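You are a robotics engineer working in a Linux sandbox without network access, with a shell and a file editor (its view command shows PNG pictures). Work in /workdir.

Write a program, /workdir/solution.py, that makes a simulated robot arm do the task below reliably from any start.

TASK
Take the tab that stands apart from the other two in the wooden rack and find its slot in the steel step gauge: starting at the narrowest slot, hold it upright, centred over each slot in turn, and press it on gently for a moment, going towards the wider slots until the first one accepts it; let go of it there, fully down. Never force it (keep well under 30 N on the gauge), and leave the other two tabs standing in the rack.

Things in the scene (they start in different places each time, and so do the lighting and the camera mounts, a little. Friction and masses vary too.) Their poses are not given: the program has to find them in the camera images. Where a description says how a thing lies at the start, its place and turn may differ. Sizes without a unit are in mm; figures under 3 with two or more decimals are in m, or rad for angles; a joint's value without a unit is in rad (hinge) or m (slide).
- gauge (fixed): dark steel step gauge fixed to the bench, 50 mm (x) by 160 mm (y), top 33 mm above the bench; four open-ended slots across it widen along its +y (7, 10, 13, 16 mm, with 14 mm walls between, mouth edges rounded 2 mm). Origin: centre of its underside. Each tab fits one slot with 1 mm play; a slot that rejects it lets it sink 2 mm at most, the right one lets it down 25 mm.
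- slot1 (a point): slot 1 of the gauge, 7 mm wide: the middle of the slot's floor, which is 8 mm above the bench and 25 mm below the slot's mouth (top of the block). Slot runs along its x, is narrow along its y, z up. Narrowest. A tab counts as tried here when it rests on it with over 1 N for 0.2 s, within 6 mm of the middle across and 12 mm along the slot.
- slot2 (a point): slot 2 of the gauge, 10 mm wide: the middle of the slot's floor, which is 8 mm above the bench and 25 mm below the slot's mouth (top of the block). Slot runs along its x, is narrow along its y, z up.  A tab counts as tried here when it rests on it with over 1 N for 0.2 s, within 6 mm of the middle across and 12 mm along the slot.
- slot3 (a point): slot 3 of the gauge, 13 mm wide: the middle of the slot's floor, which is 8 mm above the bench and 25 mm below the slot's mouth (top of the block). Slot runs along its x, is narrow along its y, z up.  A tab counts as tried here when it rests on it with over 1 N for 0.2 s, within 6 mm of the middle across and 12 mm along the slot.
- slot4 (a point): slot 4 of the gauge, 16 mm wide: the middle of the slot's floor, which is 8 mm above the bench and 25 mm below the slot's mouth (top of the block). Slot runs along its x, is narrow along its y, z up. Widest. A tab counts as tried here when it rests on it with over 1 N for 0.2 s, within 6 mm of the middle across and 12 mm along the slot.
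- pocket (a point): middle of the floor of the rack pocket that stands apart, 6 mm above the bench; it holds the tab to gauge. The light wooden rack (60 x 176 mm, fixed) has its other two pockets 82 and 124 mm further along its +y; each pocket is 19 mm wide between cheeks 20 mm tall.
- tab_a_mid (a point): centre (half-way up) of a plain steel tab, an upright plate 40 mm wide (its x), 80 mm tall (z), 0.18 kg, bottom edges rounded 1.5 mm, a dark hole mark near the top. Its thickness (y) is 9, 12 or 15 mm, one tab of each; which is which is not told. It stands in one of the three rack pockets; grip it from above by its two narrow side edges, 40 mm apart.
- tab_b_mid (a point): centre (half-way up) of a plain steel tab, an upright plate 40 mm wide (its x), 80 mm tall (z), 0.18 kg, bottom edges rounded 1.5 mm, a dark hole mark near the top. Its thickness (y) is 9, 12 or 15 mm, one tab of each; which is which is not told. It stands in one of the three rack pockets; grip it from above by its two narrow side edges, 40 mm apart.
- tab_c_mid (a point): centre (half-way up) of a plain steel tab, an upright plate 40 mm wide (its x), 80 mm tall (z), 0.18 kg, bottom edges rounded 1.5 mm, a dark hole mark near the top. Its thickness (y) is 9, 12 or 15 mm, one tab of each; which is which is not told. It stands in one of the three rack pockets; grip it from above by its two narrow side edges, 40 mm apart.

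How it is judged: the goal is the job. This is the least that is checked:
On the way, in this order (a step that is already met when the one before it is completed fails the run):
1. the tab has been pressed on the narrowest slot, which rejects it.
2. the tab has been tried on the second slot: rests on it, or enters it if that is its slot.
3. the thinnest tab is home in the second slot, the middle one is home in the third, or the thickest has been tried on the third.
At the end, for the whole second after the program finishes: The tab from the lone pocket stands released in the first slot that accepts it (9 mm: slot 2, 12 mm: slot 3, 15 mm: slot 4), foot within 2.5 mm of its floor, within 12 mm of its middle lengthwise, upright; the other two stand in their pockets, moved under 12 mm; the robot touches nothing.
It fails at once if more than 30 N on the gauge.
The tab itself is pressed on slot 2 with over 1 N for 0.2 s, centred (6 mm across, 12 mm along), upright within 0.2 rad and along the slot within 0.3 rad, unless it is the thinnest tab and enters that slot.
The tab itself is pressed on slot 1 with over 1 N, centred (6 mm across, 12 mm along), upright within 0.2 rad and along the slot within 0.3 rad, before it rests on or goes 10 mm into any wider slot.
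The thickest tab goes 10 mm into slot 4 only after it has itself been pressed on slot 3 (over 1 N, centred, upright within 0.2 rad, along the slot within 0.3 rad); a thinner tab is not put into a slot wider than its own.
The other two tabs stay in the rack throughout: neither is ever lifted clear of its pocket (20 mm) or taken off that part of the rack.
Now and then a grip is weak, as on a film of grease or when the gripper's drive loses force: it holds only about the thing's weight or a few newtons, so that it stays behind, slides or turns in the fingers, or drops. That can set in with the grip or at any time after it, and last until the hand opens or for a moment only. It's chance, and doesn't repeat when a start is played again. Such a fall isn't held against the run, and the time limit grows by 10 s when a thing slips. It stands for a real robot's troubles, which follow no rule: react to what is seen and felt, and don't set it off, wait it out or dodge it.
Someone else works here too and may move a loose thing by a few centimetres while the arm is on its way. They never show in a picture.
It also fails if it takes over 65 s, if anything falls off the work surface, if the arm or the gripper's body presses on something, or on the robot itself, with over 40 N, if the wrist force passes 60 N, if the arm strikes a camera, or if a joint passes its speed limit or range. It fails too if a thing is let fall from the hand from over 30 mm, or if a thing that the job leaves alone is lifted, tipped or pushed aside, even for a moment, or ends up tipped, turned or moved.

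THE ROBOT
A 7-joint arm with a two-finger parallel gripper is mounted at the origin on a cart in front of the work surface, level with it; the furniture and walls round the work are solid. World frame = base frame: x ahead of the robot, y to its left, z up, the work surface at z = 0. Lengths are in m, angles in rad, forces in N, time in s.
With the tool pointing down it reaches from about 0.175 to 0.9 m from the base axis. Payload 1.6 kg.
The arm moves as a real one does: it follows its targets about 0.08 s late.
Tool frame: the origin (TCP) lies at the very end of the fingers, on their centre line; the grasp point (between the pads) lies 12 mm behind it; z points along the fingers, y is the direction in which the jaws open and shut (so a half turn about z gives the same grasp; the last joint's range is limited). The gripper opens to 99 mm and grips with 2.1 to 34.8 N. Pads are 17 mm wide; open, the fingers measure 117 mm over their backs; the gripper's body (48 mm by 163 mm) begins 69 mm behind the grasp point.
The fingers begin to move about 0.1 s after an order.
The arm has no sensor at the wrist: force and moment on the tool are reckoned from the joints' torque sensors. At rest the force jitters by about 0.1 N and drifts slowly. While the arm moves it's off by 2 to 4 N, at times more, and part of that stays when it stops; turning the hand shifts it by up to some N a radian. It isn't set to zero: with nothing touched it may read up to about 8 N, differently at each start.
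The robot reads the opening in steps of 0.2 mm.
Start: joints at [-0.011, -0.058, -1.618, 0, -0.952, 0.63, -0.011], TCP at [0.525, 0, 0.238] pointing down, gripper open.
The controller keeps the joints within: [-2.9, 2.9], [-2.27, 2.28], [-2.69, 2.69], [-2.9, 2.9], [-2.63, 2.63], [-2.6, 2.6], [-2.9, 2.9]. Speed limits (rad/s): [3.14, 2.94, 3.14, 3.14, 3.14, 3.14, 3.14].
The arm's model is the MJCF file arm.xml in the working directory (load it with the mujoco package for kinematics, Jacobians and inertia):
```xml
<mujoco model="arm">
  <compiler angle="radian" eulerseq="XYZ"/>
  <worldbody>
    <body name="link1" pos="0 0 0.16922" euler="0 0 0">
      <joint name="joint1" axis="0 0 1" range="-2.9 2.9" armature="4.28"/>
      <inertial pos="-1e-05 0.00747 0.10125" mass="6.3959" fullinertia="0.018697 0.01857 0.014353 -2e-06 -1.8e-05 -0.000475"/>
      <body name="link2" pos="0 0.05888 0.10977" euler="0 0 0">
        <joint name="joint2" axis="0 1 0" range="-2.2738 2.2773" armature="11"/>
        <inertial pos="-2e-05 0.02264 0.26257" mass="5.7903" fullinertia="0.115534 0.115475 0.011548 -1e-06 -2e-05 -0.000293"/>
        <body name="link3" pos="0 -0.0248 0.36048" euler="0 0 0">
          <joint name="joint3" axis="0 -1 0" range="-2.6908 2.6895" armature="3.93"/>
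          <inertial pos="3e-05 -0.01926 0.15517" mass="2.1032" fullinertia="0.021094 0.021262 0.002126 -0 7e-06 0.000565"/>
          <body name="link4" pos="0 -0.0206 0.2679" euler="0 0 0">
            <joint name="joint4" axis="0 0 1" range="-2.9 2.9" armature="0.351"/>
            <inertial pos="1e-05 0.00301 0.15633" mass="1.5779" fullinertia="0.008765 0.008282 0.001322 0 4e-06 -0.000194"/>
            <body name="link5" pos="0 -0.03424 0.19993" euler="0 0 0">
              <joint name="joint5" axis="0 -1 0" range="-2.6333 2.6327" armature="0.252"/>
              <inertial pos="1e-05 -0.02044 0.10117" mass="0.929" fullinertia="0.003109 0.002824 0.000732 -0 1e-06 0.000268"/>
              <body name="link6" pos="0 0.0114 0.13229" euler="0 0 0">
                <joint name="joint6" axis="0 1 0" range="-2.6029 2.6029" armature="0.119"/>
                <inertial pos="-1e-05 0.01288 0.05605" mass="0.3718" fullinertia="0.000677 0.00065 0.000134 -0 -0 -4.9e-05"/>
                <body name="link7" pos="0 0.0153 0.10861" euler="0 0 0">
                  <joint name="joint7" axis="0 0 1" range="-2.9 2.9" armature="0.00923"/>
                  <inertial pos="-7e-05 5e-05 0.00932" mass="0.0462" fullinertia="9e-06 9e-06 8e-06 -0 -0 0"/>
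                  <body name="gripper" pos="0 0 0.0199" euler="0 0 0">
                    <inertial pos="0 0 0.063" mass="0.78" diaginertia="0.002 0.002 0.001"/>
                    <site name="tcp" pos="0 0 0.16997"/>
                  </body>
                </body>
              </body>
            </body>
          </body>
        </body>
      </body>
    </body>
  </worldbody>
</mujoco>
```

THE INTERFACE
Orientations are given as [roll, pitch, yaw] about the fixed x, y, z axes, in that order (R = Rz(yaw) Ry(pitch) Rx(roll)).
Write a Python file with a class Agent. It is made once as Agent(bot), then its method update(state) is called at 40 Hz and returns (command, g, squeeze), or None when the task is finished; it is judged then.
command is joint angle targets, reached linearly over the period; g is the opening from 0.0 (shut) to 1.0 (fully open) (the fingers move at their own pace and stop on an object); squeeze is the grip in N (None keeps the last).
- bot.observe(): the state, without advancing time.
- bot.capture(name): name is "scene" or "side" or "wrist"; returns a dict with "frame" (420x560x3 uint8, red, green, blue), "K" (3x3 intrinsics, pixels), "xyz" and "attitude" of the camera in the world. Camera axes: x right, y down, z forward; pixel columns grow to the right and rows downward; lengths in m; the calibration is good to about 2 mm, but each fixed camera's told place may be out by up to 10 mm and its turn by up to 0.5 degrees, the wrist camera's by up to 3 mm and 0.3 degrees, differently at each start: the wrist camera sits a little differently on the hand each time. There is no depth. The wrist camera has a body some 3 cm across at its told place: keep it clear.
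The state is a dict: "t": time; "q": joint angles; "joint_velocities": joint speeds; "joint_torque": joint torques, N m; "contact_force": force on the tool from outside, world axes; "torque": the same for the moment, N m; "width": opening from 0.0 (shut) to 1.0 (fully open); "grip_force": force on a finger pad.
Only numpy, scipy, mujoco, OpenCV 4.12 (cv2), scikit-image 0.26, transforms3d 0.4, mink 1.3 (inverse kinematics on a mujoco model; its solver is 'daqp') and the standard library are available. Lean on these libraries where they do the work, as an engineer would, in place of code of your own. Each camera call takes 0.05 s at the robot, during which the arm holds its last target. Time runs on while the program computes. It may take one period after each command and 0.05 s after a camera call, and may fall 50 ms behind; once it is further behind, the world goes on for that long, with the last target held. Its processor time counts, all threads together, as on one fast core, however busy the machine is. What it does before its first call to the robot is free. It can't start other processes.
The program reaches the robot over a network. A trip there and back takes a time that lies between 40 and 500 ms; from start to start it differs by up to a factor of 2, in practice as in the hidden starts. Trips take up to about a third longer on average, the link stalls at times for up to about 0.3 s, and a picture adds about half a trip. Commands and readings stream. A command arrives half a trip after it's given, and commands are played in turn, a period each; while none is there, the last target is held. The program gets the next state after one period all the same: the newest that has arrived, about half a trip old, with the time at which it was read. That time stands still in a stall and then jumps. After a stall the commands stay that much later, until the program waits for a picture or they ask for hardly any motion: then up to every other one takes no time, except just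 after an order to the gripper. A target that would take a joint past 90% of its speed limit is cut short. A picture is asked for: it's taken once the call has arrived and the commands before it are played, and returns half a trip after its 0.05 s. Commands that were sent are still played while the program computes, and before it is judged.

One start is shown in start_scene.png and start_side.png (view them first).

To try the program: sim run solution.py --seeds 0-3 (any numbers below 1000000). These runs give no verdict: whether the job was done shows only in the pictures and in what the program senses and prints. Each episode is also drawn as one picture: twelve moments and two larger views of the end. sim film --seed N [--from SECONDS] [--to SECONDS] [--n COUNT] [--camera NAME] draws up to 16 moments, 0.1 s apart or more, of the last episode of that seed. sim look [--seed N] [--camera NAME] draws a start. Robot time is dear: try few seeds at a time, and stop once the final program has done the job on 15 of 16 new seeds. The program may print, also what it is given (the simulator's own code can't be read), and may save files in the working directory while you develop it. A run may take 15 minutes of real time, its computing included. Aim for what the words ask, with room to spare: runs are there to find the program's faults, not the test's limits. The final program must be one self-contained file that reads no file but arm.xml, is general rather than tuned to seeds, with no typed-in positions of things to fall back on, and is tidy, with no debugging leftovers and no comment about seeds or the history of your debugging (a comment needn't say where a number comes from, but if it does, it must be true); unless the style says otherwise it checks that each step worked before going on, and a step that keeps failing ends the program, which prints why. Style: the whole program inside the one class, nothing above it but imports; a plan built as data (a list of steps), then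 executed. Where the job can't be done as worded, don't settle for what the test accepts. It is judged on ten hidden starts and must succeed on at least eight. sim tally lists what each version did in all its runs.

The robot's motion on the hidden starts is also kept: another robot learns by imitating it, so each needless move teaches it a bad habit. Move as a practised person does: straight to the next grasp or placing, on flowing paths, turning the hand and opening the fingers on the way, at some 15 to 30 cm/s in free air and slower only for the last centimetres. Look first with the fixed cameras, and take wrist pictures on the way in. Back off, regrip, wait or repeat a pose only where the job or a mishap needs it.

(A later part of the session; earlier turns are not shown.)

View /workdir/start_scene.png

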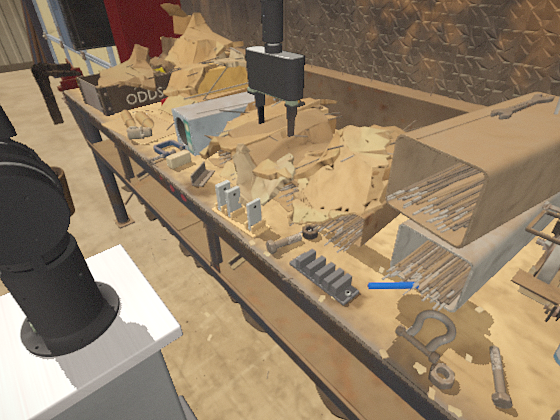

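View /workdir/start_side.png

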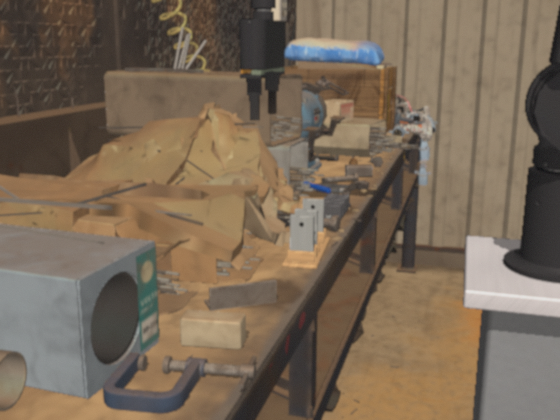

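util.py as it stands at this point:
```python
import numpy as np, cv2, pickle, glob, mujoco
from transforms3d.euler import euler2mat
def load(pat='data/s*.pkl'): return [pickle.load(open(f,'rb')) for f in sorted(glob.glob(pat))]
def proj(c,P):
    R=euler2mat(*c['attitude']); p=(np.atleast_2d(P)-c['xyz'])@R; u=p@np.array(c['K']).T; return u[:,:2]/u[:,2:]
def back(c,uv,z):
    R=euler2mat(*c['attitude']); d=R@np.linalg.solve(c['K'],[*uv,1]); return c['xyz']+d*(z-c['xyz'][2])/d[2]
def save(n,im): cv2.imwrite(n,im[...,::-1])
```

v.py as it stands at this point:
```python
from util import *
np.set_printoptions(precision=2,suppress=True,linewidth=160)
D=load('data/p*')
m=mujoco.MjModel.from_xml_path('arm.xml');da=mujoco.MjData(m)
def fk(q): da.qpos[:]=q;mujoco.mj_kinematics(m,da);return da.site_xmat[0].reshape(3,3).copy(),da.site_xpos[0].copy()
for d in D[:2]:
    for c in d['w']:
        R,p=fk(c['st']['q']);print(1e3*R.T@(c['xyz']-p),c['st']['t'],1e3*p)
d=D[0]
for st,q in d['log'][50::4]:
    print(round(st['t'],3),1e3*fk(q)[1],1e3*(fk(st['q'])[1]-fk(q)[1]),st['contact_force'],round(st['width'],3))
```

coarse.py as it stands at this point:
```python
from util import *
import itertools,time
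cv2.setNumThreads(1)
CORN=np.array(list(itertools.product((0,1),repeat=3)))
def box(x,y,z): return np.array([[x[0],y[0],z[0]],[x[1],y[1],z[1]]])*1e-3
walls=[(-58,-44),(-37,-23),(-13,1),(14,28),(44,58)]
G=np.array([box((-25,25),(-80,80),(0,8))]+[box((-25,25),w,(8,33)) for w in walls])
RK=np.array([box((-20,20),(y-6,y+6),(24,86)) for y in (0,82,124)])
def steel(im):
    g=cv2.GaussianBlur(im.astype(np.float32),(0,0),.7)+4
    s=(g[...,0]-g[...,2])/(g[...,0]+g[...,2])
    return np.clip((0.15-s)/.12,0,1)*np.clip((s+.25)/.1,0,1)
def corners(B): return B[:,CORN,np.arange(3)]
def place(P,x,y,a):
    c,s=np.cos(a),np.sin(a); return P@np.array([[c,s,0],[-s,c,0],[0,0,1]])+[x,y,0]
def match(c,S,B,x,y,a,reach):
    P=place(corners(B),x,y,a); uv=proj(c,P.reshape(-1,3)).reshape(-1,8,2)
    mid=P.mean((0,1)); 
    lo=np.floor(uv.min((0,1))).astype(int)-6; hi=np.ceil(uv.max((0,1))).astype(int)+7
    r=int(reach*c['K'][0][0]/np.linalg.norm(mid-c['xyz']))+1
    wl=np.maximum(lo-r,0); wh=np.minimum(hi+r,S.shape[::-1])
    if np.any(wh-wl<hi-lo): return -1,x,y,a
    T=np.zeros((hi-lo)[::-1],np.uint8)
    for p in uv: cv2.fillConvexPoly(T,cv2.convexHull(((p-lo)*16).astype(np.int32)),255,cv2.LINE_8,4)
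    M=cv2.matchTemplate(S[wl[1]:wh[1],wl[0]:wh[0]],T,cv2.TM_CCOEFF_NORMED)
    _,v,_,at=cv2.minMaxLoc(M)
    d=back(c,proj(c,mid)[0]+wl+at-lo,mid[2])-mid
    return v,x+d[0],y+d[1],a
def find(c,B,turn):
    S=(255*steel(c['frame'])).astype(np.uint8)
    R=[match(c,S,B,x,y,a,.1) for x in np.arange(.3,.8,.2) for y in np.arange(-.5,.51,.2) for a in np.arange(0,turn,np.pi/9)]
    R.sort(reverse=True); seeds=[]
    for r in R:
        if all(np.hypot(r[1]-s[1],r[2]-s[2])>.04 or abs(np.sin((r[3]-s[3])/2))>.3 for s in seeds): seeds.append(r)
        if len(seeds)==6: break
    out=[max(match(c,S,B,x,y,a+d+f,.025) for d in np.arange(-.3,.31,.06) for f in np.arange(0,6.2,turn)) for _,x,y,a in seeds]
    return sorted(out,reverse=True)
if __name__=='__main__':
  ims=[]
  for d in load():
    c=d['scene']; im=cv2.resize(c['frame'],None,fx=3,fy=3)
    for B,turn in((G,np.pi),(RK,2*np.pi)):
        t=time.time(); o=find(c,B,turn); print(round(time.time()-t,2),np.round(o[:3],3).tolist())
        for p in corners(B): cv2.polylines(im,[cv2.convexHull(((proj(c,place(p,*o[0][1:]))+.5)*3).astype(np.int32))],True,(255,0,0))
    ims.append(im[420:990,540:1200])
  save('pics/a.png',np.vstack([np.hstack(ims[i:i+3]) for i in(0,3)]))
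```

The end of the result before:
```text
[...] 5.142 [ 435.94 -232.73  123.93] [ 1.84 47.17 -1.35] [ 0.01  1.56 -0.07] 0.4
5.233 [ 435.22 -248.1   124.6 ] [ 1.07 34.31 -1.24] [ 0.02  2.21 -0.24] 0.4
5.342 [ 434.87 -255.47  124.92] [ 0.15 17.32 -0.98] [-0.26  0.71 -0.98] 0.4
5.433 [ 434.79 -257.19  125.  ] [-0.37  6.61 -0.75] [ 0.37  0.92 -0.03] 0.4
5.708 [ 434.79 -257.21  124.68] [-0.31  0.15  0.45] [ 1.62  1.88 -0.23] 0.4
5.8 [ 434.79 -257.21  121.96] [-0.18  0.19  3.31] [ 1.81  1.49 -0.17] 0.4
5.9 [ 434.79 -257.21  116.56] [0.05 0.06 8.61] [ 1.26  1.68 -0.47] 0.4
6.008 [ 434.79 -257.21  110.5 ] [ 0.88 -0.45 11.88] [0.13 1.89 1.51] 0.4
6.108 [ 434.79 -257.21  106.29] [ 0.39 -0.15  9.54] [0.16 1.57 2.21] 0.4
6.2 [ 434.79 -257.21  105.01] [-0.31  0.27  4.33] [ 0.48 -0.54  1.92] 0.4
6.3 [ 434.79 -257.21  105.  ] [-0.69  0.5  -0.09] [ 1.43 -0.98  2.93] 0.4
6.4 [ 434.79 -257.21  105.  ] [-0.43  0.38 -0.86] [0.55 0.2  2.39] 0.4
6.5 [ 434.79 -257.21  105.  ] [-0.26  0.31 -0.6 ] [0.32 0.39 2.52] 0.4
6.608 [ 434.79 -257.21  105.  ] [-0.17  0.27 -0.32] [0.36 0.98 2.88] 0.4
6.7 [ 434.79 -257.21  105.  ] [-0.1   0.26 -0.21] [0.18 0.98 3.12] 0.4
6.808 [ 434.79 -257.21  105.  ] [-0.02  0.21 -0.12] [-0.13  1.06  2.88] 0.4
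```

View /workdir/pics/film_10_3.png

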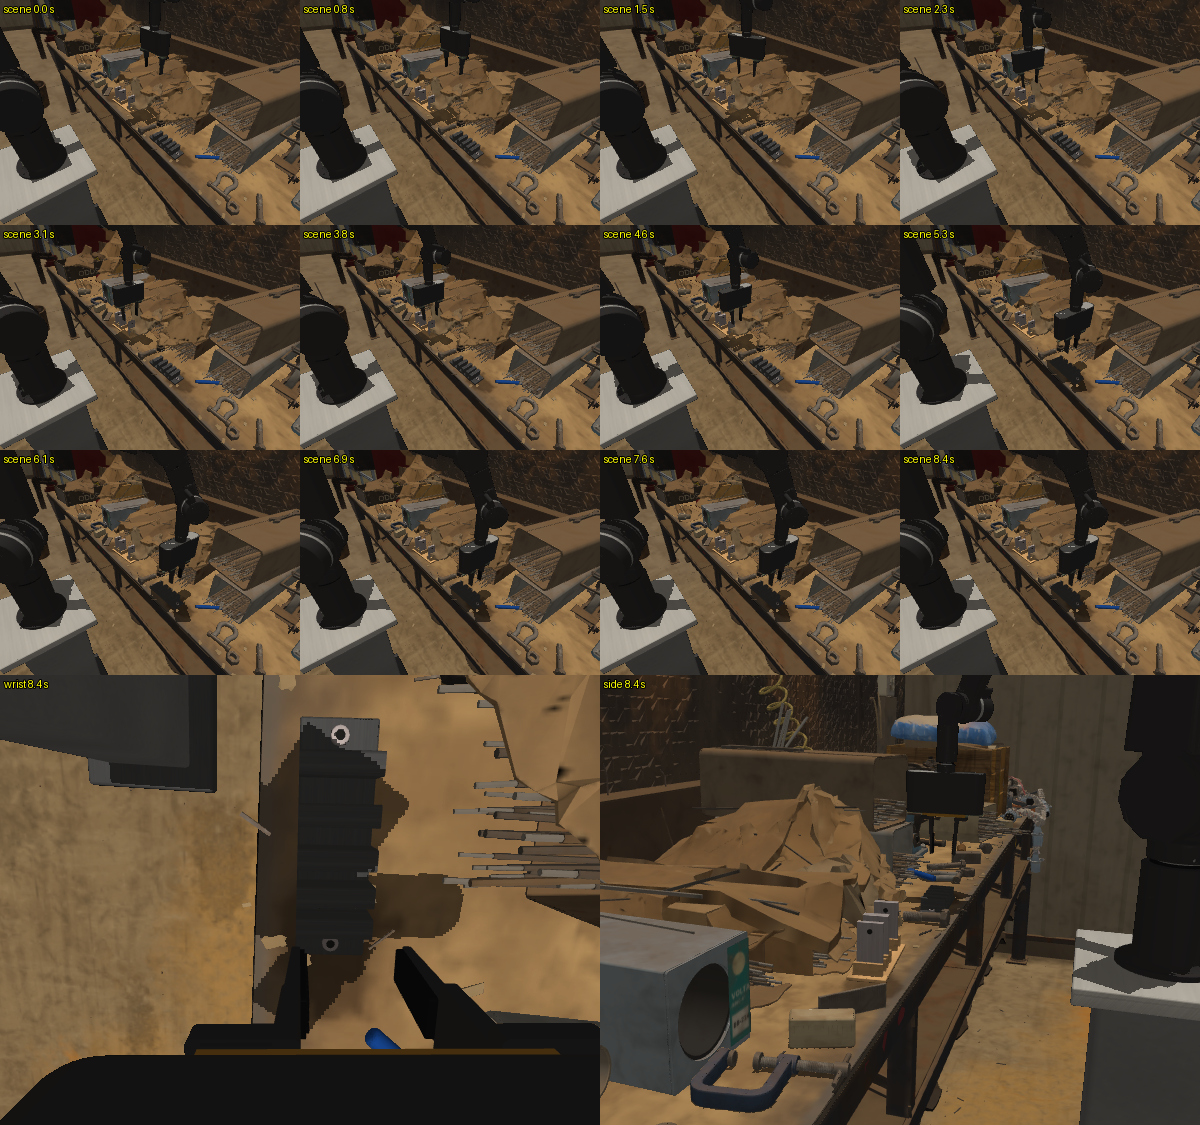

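```bash
cd /workdir; cat > vision.txt <<'E'
    # ------------------------------------------------------------------ geometry

    @staticmethod
    def pose(xyz=(0, 0, 0), turn=(0, 0, 0)):
        """Homogeneous transform from a translation and a rotation vector."""
        T = np.eye(4)
        T[:3, :3] = cv2.Rodrigues(np.array(turn, float))[0]
        T[:3, 3] = xyz
        return T

    @staticmethod
    def apply(T, points):
        return points @ T[:3, :3].T + T[:3, 3]

    @staticmethod
    def box(x, y, z):
        """Lower and upper corner, in m, of a box given by its three extents in mm."""
        return np.array([x, y, z], float).T / 1000

    def tab_boxes(self, thickness=None):
        half = (thickness or self.thickness) / 2
        return [self.box((-20, 20), (-half, half), (-40, 40))]

    def hand_boxes(self):
        gap = self.state["width"] * self.OPENING * 500
        return [self.box((-9.5, 9.5), (gap - 0.5, gap + 12), (-90, 1)),
                self.box((-9.5, 9.5), (-gap - 12, -gap + 0.5), (-90, 1)),
                self.box((-26, 26), (-85, 85), (-140, -78))]

    def corners(self, boxes):
        return np.array(boxes)[:, self.CORNERS, np.arange(3)]

    def ray_depth(self, eye, points, T, boxes):
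        """Where each ray eye -> point first meets the boxes (1 = at the point, inf = never)."""
        inverse = np.linalg.inv(T)
        start = self.apply(inverse, eye)
        ray = self.apply(inverse, points) - start + 1e-12
        t = (np.array(boxes) - start)[None] / ray[:, None, None]
        near, far = t.min(2).max(2), t.max(2).min(2)
        return np.where((near < far) & (far > 0), near, np.inf).min(1)

    # ------------------------------------------------------------------ vision

    def picture(self, name):
        """A view: the picture, its camera and a map of where it has the colour of steel."""
        shot = self.bot.capture(name)
        self.state = self.bot.observe()
        image = cv2.GaussianBlur(shot["frame"].astype(np.float32), (0, 0), 0.7)
        red, blue = image[..., 0] + 4, image[..., 2] + 4
        warmth = (red - blue) / (red + blue)
        steel = np.clip((0.15 - warmth) / 0.12, 0, 1) * np.clip((warmth + 0.25) / 0.1, 0, 1)
        told = self.pose(shot["xyz"])
        told[:3, :3] = euler2mat(*shot["attitude"])
        view = {"image": image, "steel": steel, "K": np.array(shot["K"]), "told": told, "hand": None}
        if name == "wrist":
            if self.lens is None:
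                self.lens = np.linalg.inv(self.hand()) @ told
            view["hand"] = told @ np.linalg.inv(self.lens)
            view["fingers"] = self.hand_boxes()
        return view

    def camera(self, view, belief=None):
        if view["hand"] is None:
            return view["told"]
        return view["told"] @ (belief or self.belief)["mount"]

    def project(self, view, points, belief=None):
        T = self.camera(view, belief)
        p = (points - T[:3, 3]) @ T[:3, :3] @ view["K"].T
        return p[..., :2] / np.maximum(p[..., 2:], 1e-3)

    def unproject(self, view, pixel, height):
        T = self.camera(view)
        ray = T[:3, :3] @ np.linalg.solve(view["K"], [*pixel, 1])
        return T[:3, 3] + ray * (height - T[2, 3]) / ray[2]

    @staticmethod
    def paint(canvas, outlines, value):
        for pixels in outlines:
            hull = cv2.convexHull(np.clip(pixels * 16, -1e6, 1e6).astype(np.int32))
            cv2.fillConvexPoly(canvas, hull, value, cv2.LINE_8, 4)

    def blank(self, view, solids):
        """The view with the given (pose, boxes) solids painted out of its steel map."""
        steel = view["steel"].copy()
        for T, boxes in solids:
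            self.paint(steel, self.project(view, self.apply(T, self.corners(boxes))), 0.3)
        return {**view, "steel": steel}

    def match(self, view, boxes, T, reach):
        """Slide a silhouette up to reach over the steel map; returns (correlation, pose)."""
        points = self.apply(T, self.corners(boxes))
        outlines, middle = self.project(view, points), points.mean((0, 1))
        size = np.array(view["steel"].shape[::-1])
        scale = view["K"][0, 0] / np.linalg.norm(middle - view["told"][:3, 3])
        margin, slide = int(4 + 0.006 * scale), int(reach * scale) + 1
        full = np.array([outlines.min((0, 1)) - margin, outlines.max((0, 1)) + margin + 1]).astype(int)
        low, high = np.clip(full, 0, size)
        if np.prod(high - low) < 0.5 * np.prod(full[1] - full[0]):
            return -1.0, T
        template = np.zeros((high - low)[::-1], np.float32)
        self.paint(template, outlines - low, 1.0)
        start, stop = np.maximum(low - slide, 0), np.minimum(high + slide, size)
        window = view["steel"][start[1]:stop[1], start[0]:stop[0]]
        _, score, _, at = cv2.minMaxLoc(cv2.matchTemplate(window, template, cv2.TM_CCOEFF_NORMED))
        moved = self.unproject(view, self.project(view, middle) + start + at - low, middle[2])
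        return score, self.pose(moved - middle) @ T

    def match_turns(self, view, boxes, T, reach, turns):
        """The best match among several turns about the vertical."""
        place = self.pose(T[:3, 3])
        spun = (place @ self.pose(turn=(0, 0, a)) @ np.linalg.inv(place) @ T for a in turns)
        return max((self.match(view, boxes, S, reach) for S in spun), key=lambda m: m[0])

    def search(self, view, witness, boxes, period):
        """Find a thing anywhere on the bench within reach; a second view weighs the candidates."""
        cells = itertools.product(np.arange(0.3, 0.8, 0.2), np.arange(-0.5, 0.6, 0.2), np.arange(0, period, np.pi / 9))
        found = [self.match(view, boxes, self.pose((x, y, 0), (0, 0, a)), 0.1) for x, y, a in cells]
        distinct = []
        for _, T in sorted(found, key=lambda m: -m[0]):
            if len(distinct) < 6 and self.REACH[0] < np.linalg.norm(T[:2, 3]) < self.REACH[1] and all(
                    np.linalg.norm(T[:3, 3] - S[:3, 3]) > 0.04 or T[:3, 0] @ S[:3, 0] < 0.7 for S in distinct):
                distinct.append(T)
        turns = [a + flip for a in np.linspace(-0.3, 0.3, 11) for flip in np.arange(0, 6, period)]
        refined = [self.match_turns(view, boxes, T, 0.02, turns) for T in distinct]
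        weighed = [(score + 0.5 * max(self.match(witness, boxes, T, 0.025)[0], 0), T) for score, T in refined]
        self.dbg=sorted([(round(w[0],2),round(r[0],2),*np.round(w[1][:2,3],3).tolist(),round(float(np.arctan2(w[1][1,0],w[1][0,0])),2)) for w,r in zip(weighed,refined)])[::-1] #DBG
        return max(weighed, key=lambda m: m[0], default=(0, None))

    def placed(self, name, view, belief=None):
        """World pose of the gauge or the tab when the view was taken."""
        T = (belief or self.belief)[name]
        return view["hand"] @ T if name == "tab" and self.held else T

    def solids(self, view):
        """Everything modelled that can hide an edge, as (pose, boxes)."""
        things = [(self.placed("gauge", view), self.gauge_boxes), (self.placed("tab", view), self.tab_boxes()),
                  (self.rack, self.cheek_boxes)]
        return things + ([(view["hand"], view["fingers"])] if view["hand"] is not None else [])

    def model_edges(self, view, name):
        """Samples of a body's visible edges: (points on the body, pixels, outward normals, on the outline)."""
        T, eye = self.placed(name, view), self.camera(view)[:3, 3]
        local_eye = self.apply(np.linalg.inv(T), eye)
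        points, along, outward = [], [], []
        for box in self.gauge_boxes if name == "gauge" else self.tab_boxes():
            facing = np.array([local_eye < box[0], local_eye > box[1]])
            for axis, i, j in itertools.product(range(3), (0, 1), (0, 1)):
                a, b = (axis + 1) % 3, (axis + 2) % 3
                if not (facing[i, a] or facing[j, b]):
                    continue
                steps = np.arange(0.0025, box[1, axis] - box[0, axis] - 0.002, 0.002)
                p = np.zeros((len(steps), 3))
                p[:, axis], p[:, a], p[:, b] = box[0, axis] + steps, box[i, a], box[j, b]
                out = np.zeros(3)
                out[a], out[b] = 2 * i - 1, 2 * j - 1
                points.append(p)
                along.append(np.tile(np.eye(3)[axis], (len(p), 1)))
                outward.append(np.tile(out, (len(p), 1)))
        points, along, outward = map(np.concatenate, (points, along, outward))
        beside = self.apply(T, points + 0.0008 * outward)
        depth = np.min([self.ray_depth(eye, beside, *solid) for solid in self.solids(view)], 0)
        pixels = self.project(view, self.apply(T, points))
        tangent = self.project(view, self.apply(T, points + 0.001 * along)) - pixels
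        length = np.linalg.norm(tangent, axis=1, keepdims=True)
        normals = tangent[:, ::-1] * (1, -1) / (length + 1e-9)
        normals *= np.sign(np.sum(normals * (self.project(view, beside) - pixels), 1, keepdims=True) + 1e-9)
        outline = np.isinf(depth)
        keep = outline if name == "gauge" else depth > 1
        keep = keep & (length[:, 0] > 0.25 * length.max()) & (self.apply(T, points)[:, 2] > 0.001)
        keep &= np.all((pixels > 6) & (pixels < np.array(view["steel"].shape[::-1]) - 7), 1)
        return points[keep], pixels[keep], normals[keep], outline[keep]

    def edge_response(self, view, pixels, normals, outline, offsets):
        """Colour step across each sample at each offset, and how much it looks like an edge of steel."""
        def read(key, shift, sideways=0.0):
            at = pixels[:, None] + normals[:, None] * (offsets + shift)[:, None]
            at = at + sideways * (normals[:, ::-1] * (1, -1))[:, None]
            return cv2.remap(view[key], at.astype(np.float32), None, cv2.INTER_LINEAR)
        step = np.linalg.norm(sum(read("image", 0.75, s) - read("image", -0.75, s) for s in (-1.5, 0, 1.5)) / 3, axis=2)
        gate = read("steel", -2) * np.where(outline[:, None], 1 - 0.8 * read("steel", 2), 1)
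        return step, gate * step / (step + 6)

    def find_edges(self, view, name, radius):
        """Pairs the model's edge samples with edges of the picture within radius pixels."""
        points, pixels, normals, outline = self.model_edges(view, name)
        if not len(points):
            return points, pixels, normals, np.zeros(0)
        offsets = np.arange(-radius - 0.5, radius + 0.6, 0.5)
        step, merit = self.edge_response(view, pixels, normals, outline, offsets)
        peak = (step[:, 1:-1] >= step[:, :-2]) & (step[:, 1:-1] > step[:, 2:])
        merit = merit[:, 1:-1] * peak
        rows, best = np.arange(len(points)), np.argmax(merit * (1 - 0.3 * np.abs(offsets[1:-1]) / radius), 1)
        before, top, after = (step[rows, best + k] for k in range(3))
        shift = offsets[best + 1] + np.clip(0.25 * (after - before) / np.maximum(2 * top - before - after, 1e-6), -0.5, 0.5)
        return points, pixels + normals * shift[:, None], normals, merit[rows, best]

    def fit(self, views, names, radii):
        """Kalman update of the camera mount, gauge and tab poses from edges in the views.

        Returns, for each body, the share of its edge samples that lie on an edge of the picture."""
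        prior, whiten = self.belief, np.linalg.cholesky(np.linalg.inv(self.covariance)).T

        def shifted(x):
            return {key: prior[key] @ self.pose(x[part][:3], x[part][3:]) for key, part in self.PARTS.items()}

        def misses(belief, view, name, points, pixels, normals):
            seen = self.project(view, self.apply(self.placed(name, view, belief), points), belief)
            return np.sum((seen - pixels) * normals, 1)

        x = np.zeros(18)
        for radius in radii:
            pairs = [(view, name, *self.find_edges(view, name, radius)) for view in views for name in names]
            merit = np.concatenate([pair[-1] for pair in pairs])

            def errors(x):
                belief = shifted(x)
                return np.concatenate([misses(belief, *pair[:-1]) for pair in pairs])

            jacobian = approx_fprime(x, errors, 1e-6).reshape(len(merit), 18)
            error, start = errors(x), x
            for _ in range(8):
                miss = error + jacobian @ (x - start)
                weight = merit / (1 + (miss / (0.25 * radius)) ** 2) / self.PIXEL_NOISE ** 2
                information = jacobian.T @ (weight[:, None] * jacobian) + whiten.T @ whiten
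                x = np.linalg.solve(information, jacobian.T @ (weight * (jacobian @ start - error)))
            self.belief = shifted(x)
        self.covariance = np.linalg.inv(information)
        good = (np.abs(errors(x)) < 1) * np.clip(merit / 0.5, 0, 1)
        owner = np.concatenate([[pair[1]] * len(pair[-1]) for pair in pairs])
        return {name: good[owner == name].sum() / max(np.sum(owner == name), 20) for name in names}

    def forget(self, name, spread):
        """Restart a body's uncertainty at the given deviations (shift, then turn, in its own frame)."""
        part = self.PARTS[name]
        self.covariance = self.covariance.copy()
        self.covariance[part, :] = self.covariance[:, part] = 0
        self.covariance[part, part] = np.diag(np.square(spread))

E
cat > head.txt <<'E'
import itertools

import cv2
import mink
import mujoco
import numpy as np
from scipy.optimize import approx_fprime
from transforms3d.euler import euler2mat


class Agent:
    PERIOD = 0.025
    OPENING = 0.099
    REACH = (0.175, 0.8)
    PIXEL_NOISE = 1.2
    CORNERS = np.array(list(itertools.product((0, 1), repeat=3)))
    PARTS = {"mount": slice(0, 6), "gauge": slice(6, 12), "tab": slice(12, 18)}

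    def __init__(self, bot):
        cv2.setNumThreads(1)
        self.bot = bot
        self.model = mujoco.MjModel.from_xml_path("arm.xml")
        self.data = mujoco.MjData(self.model)
        walls = -58 + np.cumsum([0, 21, 24, 27, 30])
        self.gauge_boxes = [self.box((-25, 25), (-80, 80), (0, 8))]+[self.box((-25, 25), (y, y + 14), (8, 33)) for y in walls]
        self.trio_boxes = [self.box((-20, 20), (y - 6, y + 6), (24, 86)) for y in (0, 82, 124)]
        self.cheek_boxes = [self.box((-30, 30), (-18, 18), (0, 28))]
        self.belief = {k: np.eye(4) for k in self.PARTS}
        self.covariance = np.eye(18)
        self.forget("mount", [0.002] * 3 + [0.003] * 3)
        self.lens = None; self.held=False; self.thickness=12
    def hand(self):
        self.data.qpos[:] = self.state["q"]
        mujoco.mj_kinematics(self.model, self.data)
        T = self.pose(self.data.site_xpos[0]); T[:3,:3]=self.data.site_xmat[0].reshape(3,3)
        return T
E
cat head.txt vision.txt > t0.py
cat >> util.py <<'E'
np.set_printoptions(precision=2,suppress=True,linewidth=170)
class Bot:
    def capture(s,n): return s.c
    def observe(s): return s.st
def view(A,name,c,st): A.bot.c=c;A.bot.st=st; return A.picture(name)
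def draw(A,v,names,z=3,crop=(200,440,0,340)):
    im=cv2.resize((255*(v['image']/255)**.7).astype(np.uint8),None,fx=z,fy=z,interpolation=cv2.INTER_LINEAR)
    for n in names:
        P,px,nr,w=A.find_edges(v,n,2.5); m=A.project(v,A.apply(A.placed(n,v),P))
        for a,b,k in zip(m,px,w):
            cv2.circle(im,tuple(((a+.5)*z).astype(int)),1,(255,0,0),-1)
            if k>.25: cv2.circle(im,tuple(((b+.5)*z).astype(int)),1,(0,255,0),-1)
    return im[crop[2]*z:crop[3]*z,crop[0]*z:crop[1]*z]
def pv(T): return np.r_[1e3*T[:3,3],np.degrees(cv2.Rodrigues(T[:3,:3])[0].ravel())]
E
cat > v.py <<'E'
from util import *
import t0,time
ims=[]
for d in load('data/s*'):
    A=t0.Agent(Bot()); s=view(A,'scene',d['scene'],d['st']); si=view(A,'side',d['side'],d['st'])
    A.search(s,si,A.gauge_boxes,np.pi);print('G',A.dbg[:4]);A.search(s,si,A.trio_boxes,2*np.pi);print('R',A.dbg[:4])
for d in load('data/p*'):
    A=t0.Agent(Bot()); st=d['log'][0][0]; view(A,'wrist',d['wrist'],st)
    A.belief['gauge']=A.pose((d['g'][1],d['g'][2],0),(0,0,d['g'][3])); A.rack=A.pose((d['r'][1],d['r'][2],0),(0,0,d['r'][3]))
    row=[]; b0,c0=A.belief,A.covariance
    for i in (0,1,2):
        v=view(A,'wrist',d['w'][i],d['w'][i]['st']); vb=A.blank(v,[(v['hand'],v['fingers'])])
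        for th in (9,12,15):
            t=time.time();A.belief,A.covariance=dict(b0),c0; A.thickness=th
            sc,T=A.match_turns(vb,[A.box((-20,20),(-th/2,th/2),(26,86))],A.rack,.025,np.linspace(-.12,.12,7))
            A.belief['tab']=T@A.pose((0,0,.046)); A.forget('tab',[.004,.004,1e-4,.003,.003,.05])
            q=A.fit([v],['tab'],(5,3,2)); print(i,th,round(sc,2),round(q['tab'],2),pv(A.belief['tab']),pv(A.belief['mount']),round(time.time()-t,3))
            if i==2: row.append(draw(A,v,['tab'],3,(270,400,150,300)))
    for i in (3,4):
        A.belief,A.covariance=dict(b0),c0; A.belief['tab']=A.pose((1,1,1))
        v=view(A,'wrist',d['w'][i],d['w'][i]['st']); vb=A.blank(v,[(v['hand'],v['fingers'])]);t=time.time()
        sc,T=A.match_turns(vb,A.gauge_boxes,A.belief['gauge'],.025,np.linspace(-.12,.12,9))
        for fl in (np.pi,0):
            A.belief,A.covariance=dict(b0),c0;A.belief['tab']=A.pose((1,1,1))
            A.belief['gauge']=T@A.pose(turn=(0,0,fl));A.forget('gauge',[.004,.004,1e-4,1e-4,1e-4,.03])
            q=A.fit([v],['gauge'],(5,3,2)); print('g',round(sc,2),round(q['gauge'],2),pv(A.belief['gauge']),pv(A.belief['mount']),round(time.time()-t,3))
    ims.append(np.vstack([draw(A,v,['gauge'],3,(260,390,10,270))]+row))
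save('pics/a.png',np.hstack(ims))
E
python v.py
```

View /workdir/pics/a.png

```text
G [(0.23, 0.14, 0.633, 0.147, 0.05), (0.18, 0.0, 0.673, 0.263, 0.87), (0.15, 0.0, 0.741, 0.256, 1.1), (0.06, 0.0, 0.741, -0.04, 0.05)]
R [(0.19, 0.0, 0.589, 0.178, -0.46), (0.09, 0.0, 0.706, 0.078, 0.4), (0.08, 0.0, 0.629, 0.216, -2.74), (0.05, 0.0, 0.72, -0.091, 0.75)]
G [(0.23, 0.0, 0.753, 0.205, 1.45), (0.23, 0.0, 0.663, 0.26, -2.79), (0.21, 0.0, 0.76, 0.181, -0.3), (0.2, 0.0, 0.766, 0.178, 2.14)]
R [(0.19, 0.12, 0.684, 0.191, -1.0), (0.18, 0.0, 0.731, 0.259, 1.29), (0.12, 0.01, 0.742, 0.09, 0.05), (0.07, 0.0, 0.695, 0.218, 1.97)]
G [(0.24, 0.0, 0.721, 0.214, 0.05), (0.24, 0.0, 0.688, 0.286, -2.84), (0.24, 0.0, 0.682, 0.235, 0.4), (0.14, 0.0, 0.7, 0.327, -1.29)]
R [(0.2, 0.0, 0.667, 0.188, 0.24), (0.18, 0.0, 0.65, 0.329, -2.85), (0.07, 0.0, 0.736, 0.282, 1.91), (0.07, 0.0, 0.658, 0.194, -2.74)]
G [(1.1, 0.85, 0.512, -0.273, -0.24), (1.09, 0.85, 0.512, -0.273, -0.29), (0.8, 0.69, 0.48, 0.167, -0.35), (0.09, 0.0, 0.716, -0.045, -2.68)]
R [(0.2, 0.13, 0.695, 0.017, 1.79), (0.11, 0.0, 0.719, 0.358, 2.49), (0.1, 0.05, 0.665, -0.017, -1.35), (0.1, 0.05, 0.658, -0.056, -1.34)]
G [(1.08, 0.77, 0.46, -0.209, 2.91), (0.2, 0.07, 0.688, 0.356, -0.94), (0.2, 0.0, 0.657, 0.288, 2.49), (0.1, 0.04, 0.764, 0.051, -1.17)]
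R [(0.24, 0.06, 0.63, 0.215, -0.17), (0.2, 0.02, 0.59, 0.209, -0.46), (0.14, 0.06, 0.677, 0.362, 2.49), (0.13, 0.06, 0.647, -0.027, -1.35)]
G [(1.1, 0.8, 0.456, -0.269, -0.17), (1.09, 0.79, 0.458, -0.268, -0.12), (0.69, 0.65, 0.489, 0.137, -0.47), (0.09, 0.0, 0.719, 0.351, 1.79)]
R [(0.2, 0.0, 0.685, 0.226, 0.11), (0.17, 0.1, 0.783, -0.107, 0.4), (0.17, 0.0, 0.728, 0.265, 1.45), (0.15, 0.09, 0.654, 0.004, -1.79)]
0 9 0.89 0.67 [456.42  91.01  46.     0.01  -0.     8.48] [ 0.11 -0.41  1.14  0.01 -0.01  0.02] 0.034
0 12 0.89 0.94 [456.49  90.85  46.    -0.01   0.01   4.7 ] [-0.09  0.03 -1.36  0.01  0.01  0.01] 0.03
0 15 0.84 0.56 [456.67  90.8   46.    -0.01   0.    -4.2 ] [-0.13  0.14 -1.12  0.01  0.01 -0.  ] 0.033
1 9 0.88 0.67 [456.47  91.15  46.    -0.     0.01   9.55] [ 0.13 -0.33  1.18  0.01  0.01  0.02] 0.038
1 12 0.88 0.88 [457.02  90.72  46.    -0.02   0.04   4.16] [-0.18  0.05 -1.87  0.01  0.04  0.01] 0.036
1 15 0.84 0.54 [457.34  90.25  46.    -0.01  -0.01  -3.35] [-0.25  0.11 -1.98  0.01 -0.   -0.  ] 0.03
2 9 0.88 0.68 [456.49  91.17  46.    -0.     0.01   9.32] [ 0.14 -0.3   1.03  0.01  0.01  0.02] 0.03
2 12 0.88 0.9 [457.13  90.65  46.    -0.02   0.03   3.68] [-0.02  0.11 -1.62  0.01  0.03  0.02] 0.038
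2 15 0.84 0.55 [457.42  90.28  46.    -0.01   0.    -4.08] [-0.24  0.12 -2.03  0.01  0.   -0.  ] 0.034
g 0.96 0.82 [ 432.41 -215.26   -0.     -0.      0.   -177.87] [-0.05  0.02 -0.27 -0.02  0.03  0.01] 0.066
g 0.96 0.99 [ 432.5  -215.23   -0.      0.      0.      2.13] [-0.07  0.02 -0.24 -0.01  0.05  0.02] 0.098
g 0.96 0.83 [ 432.52 -215.29   -0.     -0.      0.   -177.87] [-0.08  0.06 -0.3  -0.01  0.05  0.02] 0.067
g 0.96 1.0 [ 432.54 -215.29   -0.      0.      0.      2.13] [-0.08  0.05 -0.24 -0.01  0.06  0.02] 0.102
0 9 0.82 0.69 [430.27  23.43  46.01   0.02  -0.07 -15.34] [ 0.03 -0.31  2.05 -0.02 -0.07 -0.02] 0.029
0 12 0.88 0.79 [430.18  24.27  46.     0.    -0.01 -17.94] [-0.08 -0.09  0.46  0.   -0.02 -0.  ] 0.028
0 15 0.93 0.9 [430.07  24.22  45.99  -0.01   0.02 -18.66] [-0.07  0.56 -3.52 -0.01  0.03  0.  ] 0.028
1 9 0.82 0.61 [430.53  23.95  46.01   0.01  -0.06 -14.59] [ 0.07 -0.35  2.43 -0.01 -0.06 -0.02] 0.035
1 12 0.88 0.84 [430.24  24.59  46.     0.01   0.02 -18.31] [ 0.02 -0.11  1.38  0.    0.01  0.  ] 0.036
1 15 0.92 0.97 [429.87  23.98  45.99   0.     0.01 -18.65] [-0.14  0.62 -3.21 -0.03  0.02  0.  ] 0.037
2 9 0.82 0.73 [430.41  24.13  46.01   0.02  -0.07 -16.02] [ 0.11 -0.52  3.27 -0.01 -0.07 -0.02] 0.035
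2 12 0.88 0.82 [430.27  24.27  46.     0.     0.01 -17.92] [-0.01  0.02  0.75  0.    0.01  0.  ] 0.034
2 15 0.92 0.93 [429.93  24.15  45.99  -0.     0.02 -18.86] [-0.12  0.49 -3.15 -0.02  0.03  0.01] 0.037
g 0.92 0.83 [ 450.42 -242.96   -0.     -0.     -0.    168.02] [ 0.07  0.09 -0.69 -0.01 -0.03 -0.01] 0.077
g 0.92 0.95 [ 450.45 -242.95   -0.      0.     -0.    -11.96] [ 0.06  0.05 -0.53 -0.01 -0.02 -0.01] 0.115
g 0.91 0.82 [ 450.31 -243.12   -0.     -0.     -0.    167.99] [-0.    0.19 -0.92 -0.04 -0.02 -0.01] 0.072
g 0.91 0.94 [ 450.38 -243.13   -0.      0.     -0.    -11.98] [-0.02  0.15 -0.75 -0.03 -0.01 -0.  ] 0.105
0 9 0.88 0.56 [444.39 -40.11  46.    -0.01  -0.01  -6.71] [-0.14 -0.14 -0.21  0.01 -0.01 -0.01] 0.033
0 12 0.94 0.82 [443.83 -40.57  45.99  -0.01   0.01  -2.63] [-0.02  0.3  -3.04  0.    0.02  0.01] 0.031
0 15 0.89 0.56 [444.19 -38.33  46.     0.    -0.03  -2.07] [-0.08  0.05 -0.65 -0.01 -0.02 -0.02] 0.03
1 9 0.89 0.82 [443.4  -39.04  46.    -0.02  -0.01  -3.26] [ 0.01  0.3  -1.56  0.01 -0.01  0.02] 0.026
1 12 0.94 0.94 [443.44 -40.28  45.99  -0.02  -0.01  -2.64] [-0.03  0.08 -2.57  0.01 -0.    0.  ] 0.032
1 15 0.88 0.66 [443.9  -41.57  45.99  -0.03   0.    -7.41] [-0.17  0.22 -3.66  0.02  0.01  0.  ] 0.034
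2 9 0.89 0.75 [443.61 -40.11  46.    -0.01   0.01   0.22] [ 0.12  0.03 -0.37  0.01  0.01  0.01] 0.033
2 12 0.93 0.9 [443.44 -40.3   45.99  -0.02  -0.01  -2.53] [-0.01  0.1  -2.69  0.01 -0.    0.  ] 0.037
2 15 0.89 0.63 [443.93 -41.62  45.99  -0.03   0.    -7.34] [-0.15  0.15 -3.48  0.02  0.01  0.  ] 0.035
g 0.92 0.81 [ 454.82 -266.96   -0.01    0.     -0.    173.52] [-0.15  0.42 -2.21 -0.01  0.08  0.02] 0.058
g 0.92 0.93 [ 454.77 -266.94   -0.01    0.      0.     -6.47] [-0.14  0.38 -2.05 -0.01  0.06  0.01] 0.087
g 0.92 0.79 [ 454.82 -267.41   -0.01    0.     -0.    173.5 ] [-0.12  0.71 -2.19 -0.03  0.08  0.02] 0.054
g 0.92 0.93 [ 454.78 -267.38   -0.01    0.      0.     -6.49] [-0.11  0.67 -2.02 -0.03  0.07  0.02] 0.08
0 9 0.87 0.81 [458.94 103.28  46.    -0.     0.    -7.23] [ 0.06  0.19 -1.44 -0.    0.01  0.02] 0.027
0 12 0.86 0.45 [459.59 105.16  46.     0.    -0.    -6.74] [-0.05  0.08 -0.62 -0.   -0.    0.  ] 0.026
0 15 0.8 0.34 [459.34 102.4   46.    -0.02   0.01 -18.06] [-0.07 -0.11 -1.86  0.02  0.02 -0.01] 0.027
1 9 0.86 0.74 [459.11 103.17  45.99  -0.01  -0.01  -6.6 ] [-0.05  0.16 -2.27  0.   -0.    0.02] 0.03
1 12 0.86 0.4 [459.55 105.6   46.    -0.    -0.01  -5.58] [-0.08  0.08 -0.27 -0.   -0.02  0.01] 0.031
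1 15 0.81 0.34 [460.18 105.15  46.     0.    -0.   -12.81] [-0.25  0.02 -0.4  -0.   -0.01  0.  ] 0.037
2 9 0.86 0.65 [458.92 103.55  46.    -0.01   0.01  -6.71] [ 0.03  0.   -1.35  0.    0.01  0.03] 0.04
2 12 0.86 0.38 [459.7  105.57  46.    -0.    -0.    -6.8 ] [-0.1   0.09 -0.29 -0.   -0.01  0.01] 0.041
2 15 0.81 0.4 [460.08 106.49  46.    -0.     0.02  -8.74] [-0.17  0.42 -0.6  -0.01  0.02  0.03] 0.037
g 0.9 0.82 [ 460.94 -210.22   -0.01    0.     -0.    168.02] [ 0.    0.88 -3.5  -0.06  0.02  0.01] 0.063
g 0.9 0.9 [ 461.15 -210.22   -0.01    0.      0.    -12.01] [-0.05  0.87 -3.43 -0.04  0.05  0.01] 0.093
g 0.89 0.82 [ 460.78 -210.21   -0.01    0.     -0.    168.  ] [-0.18  0.8  -3.45 -0.06  0.02  0.01] 0.075
g 0.89 0.9 [ 460.98 -210.15   -0.01    0.      0.    -12.02] [-0.23  0.82 -3.4  -0.04  0.04  0.01] 0.106
```

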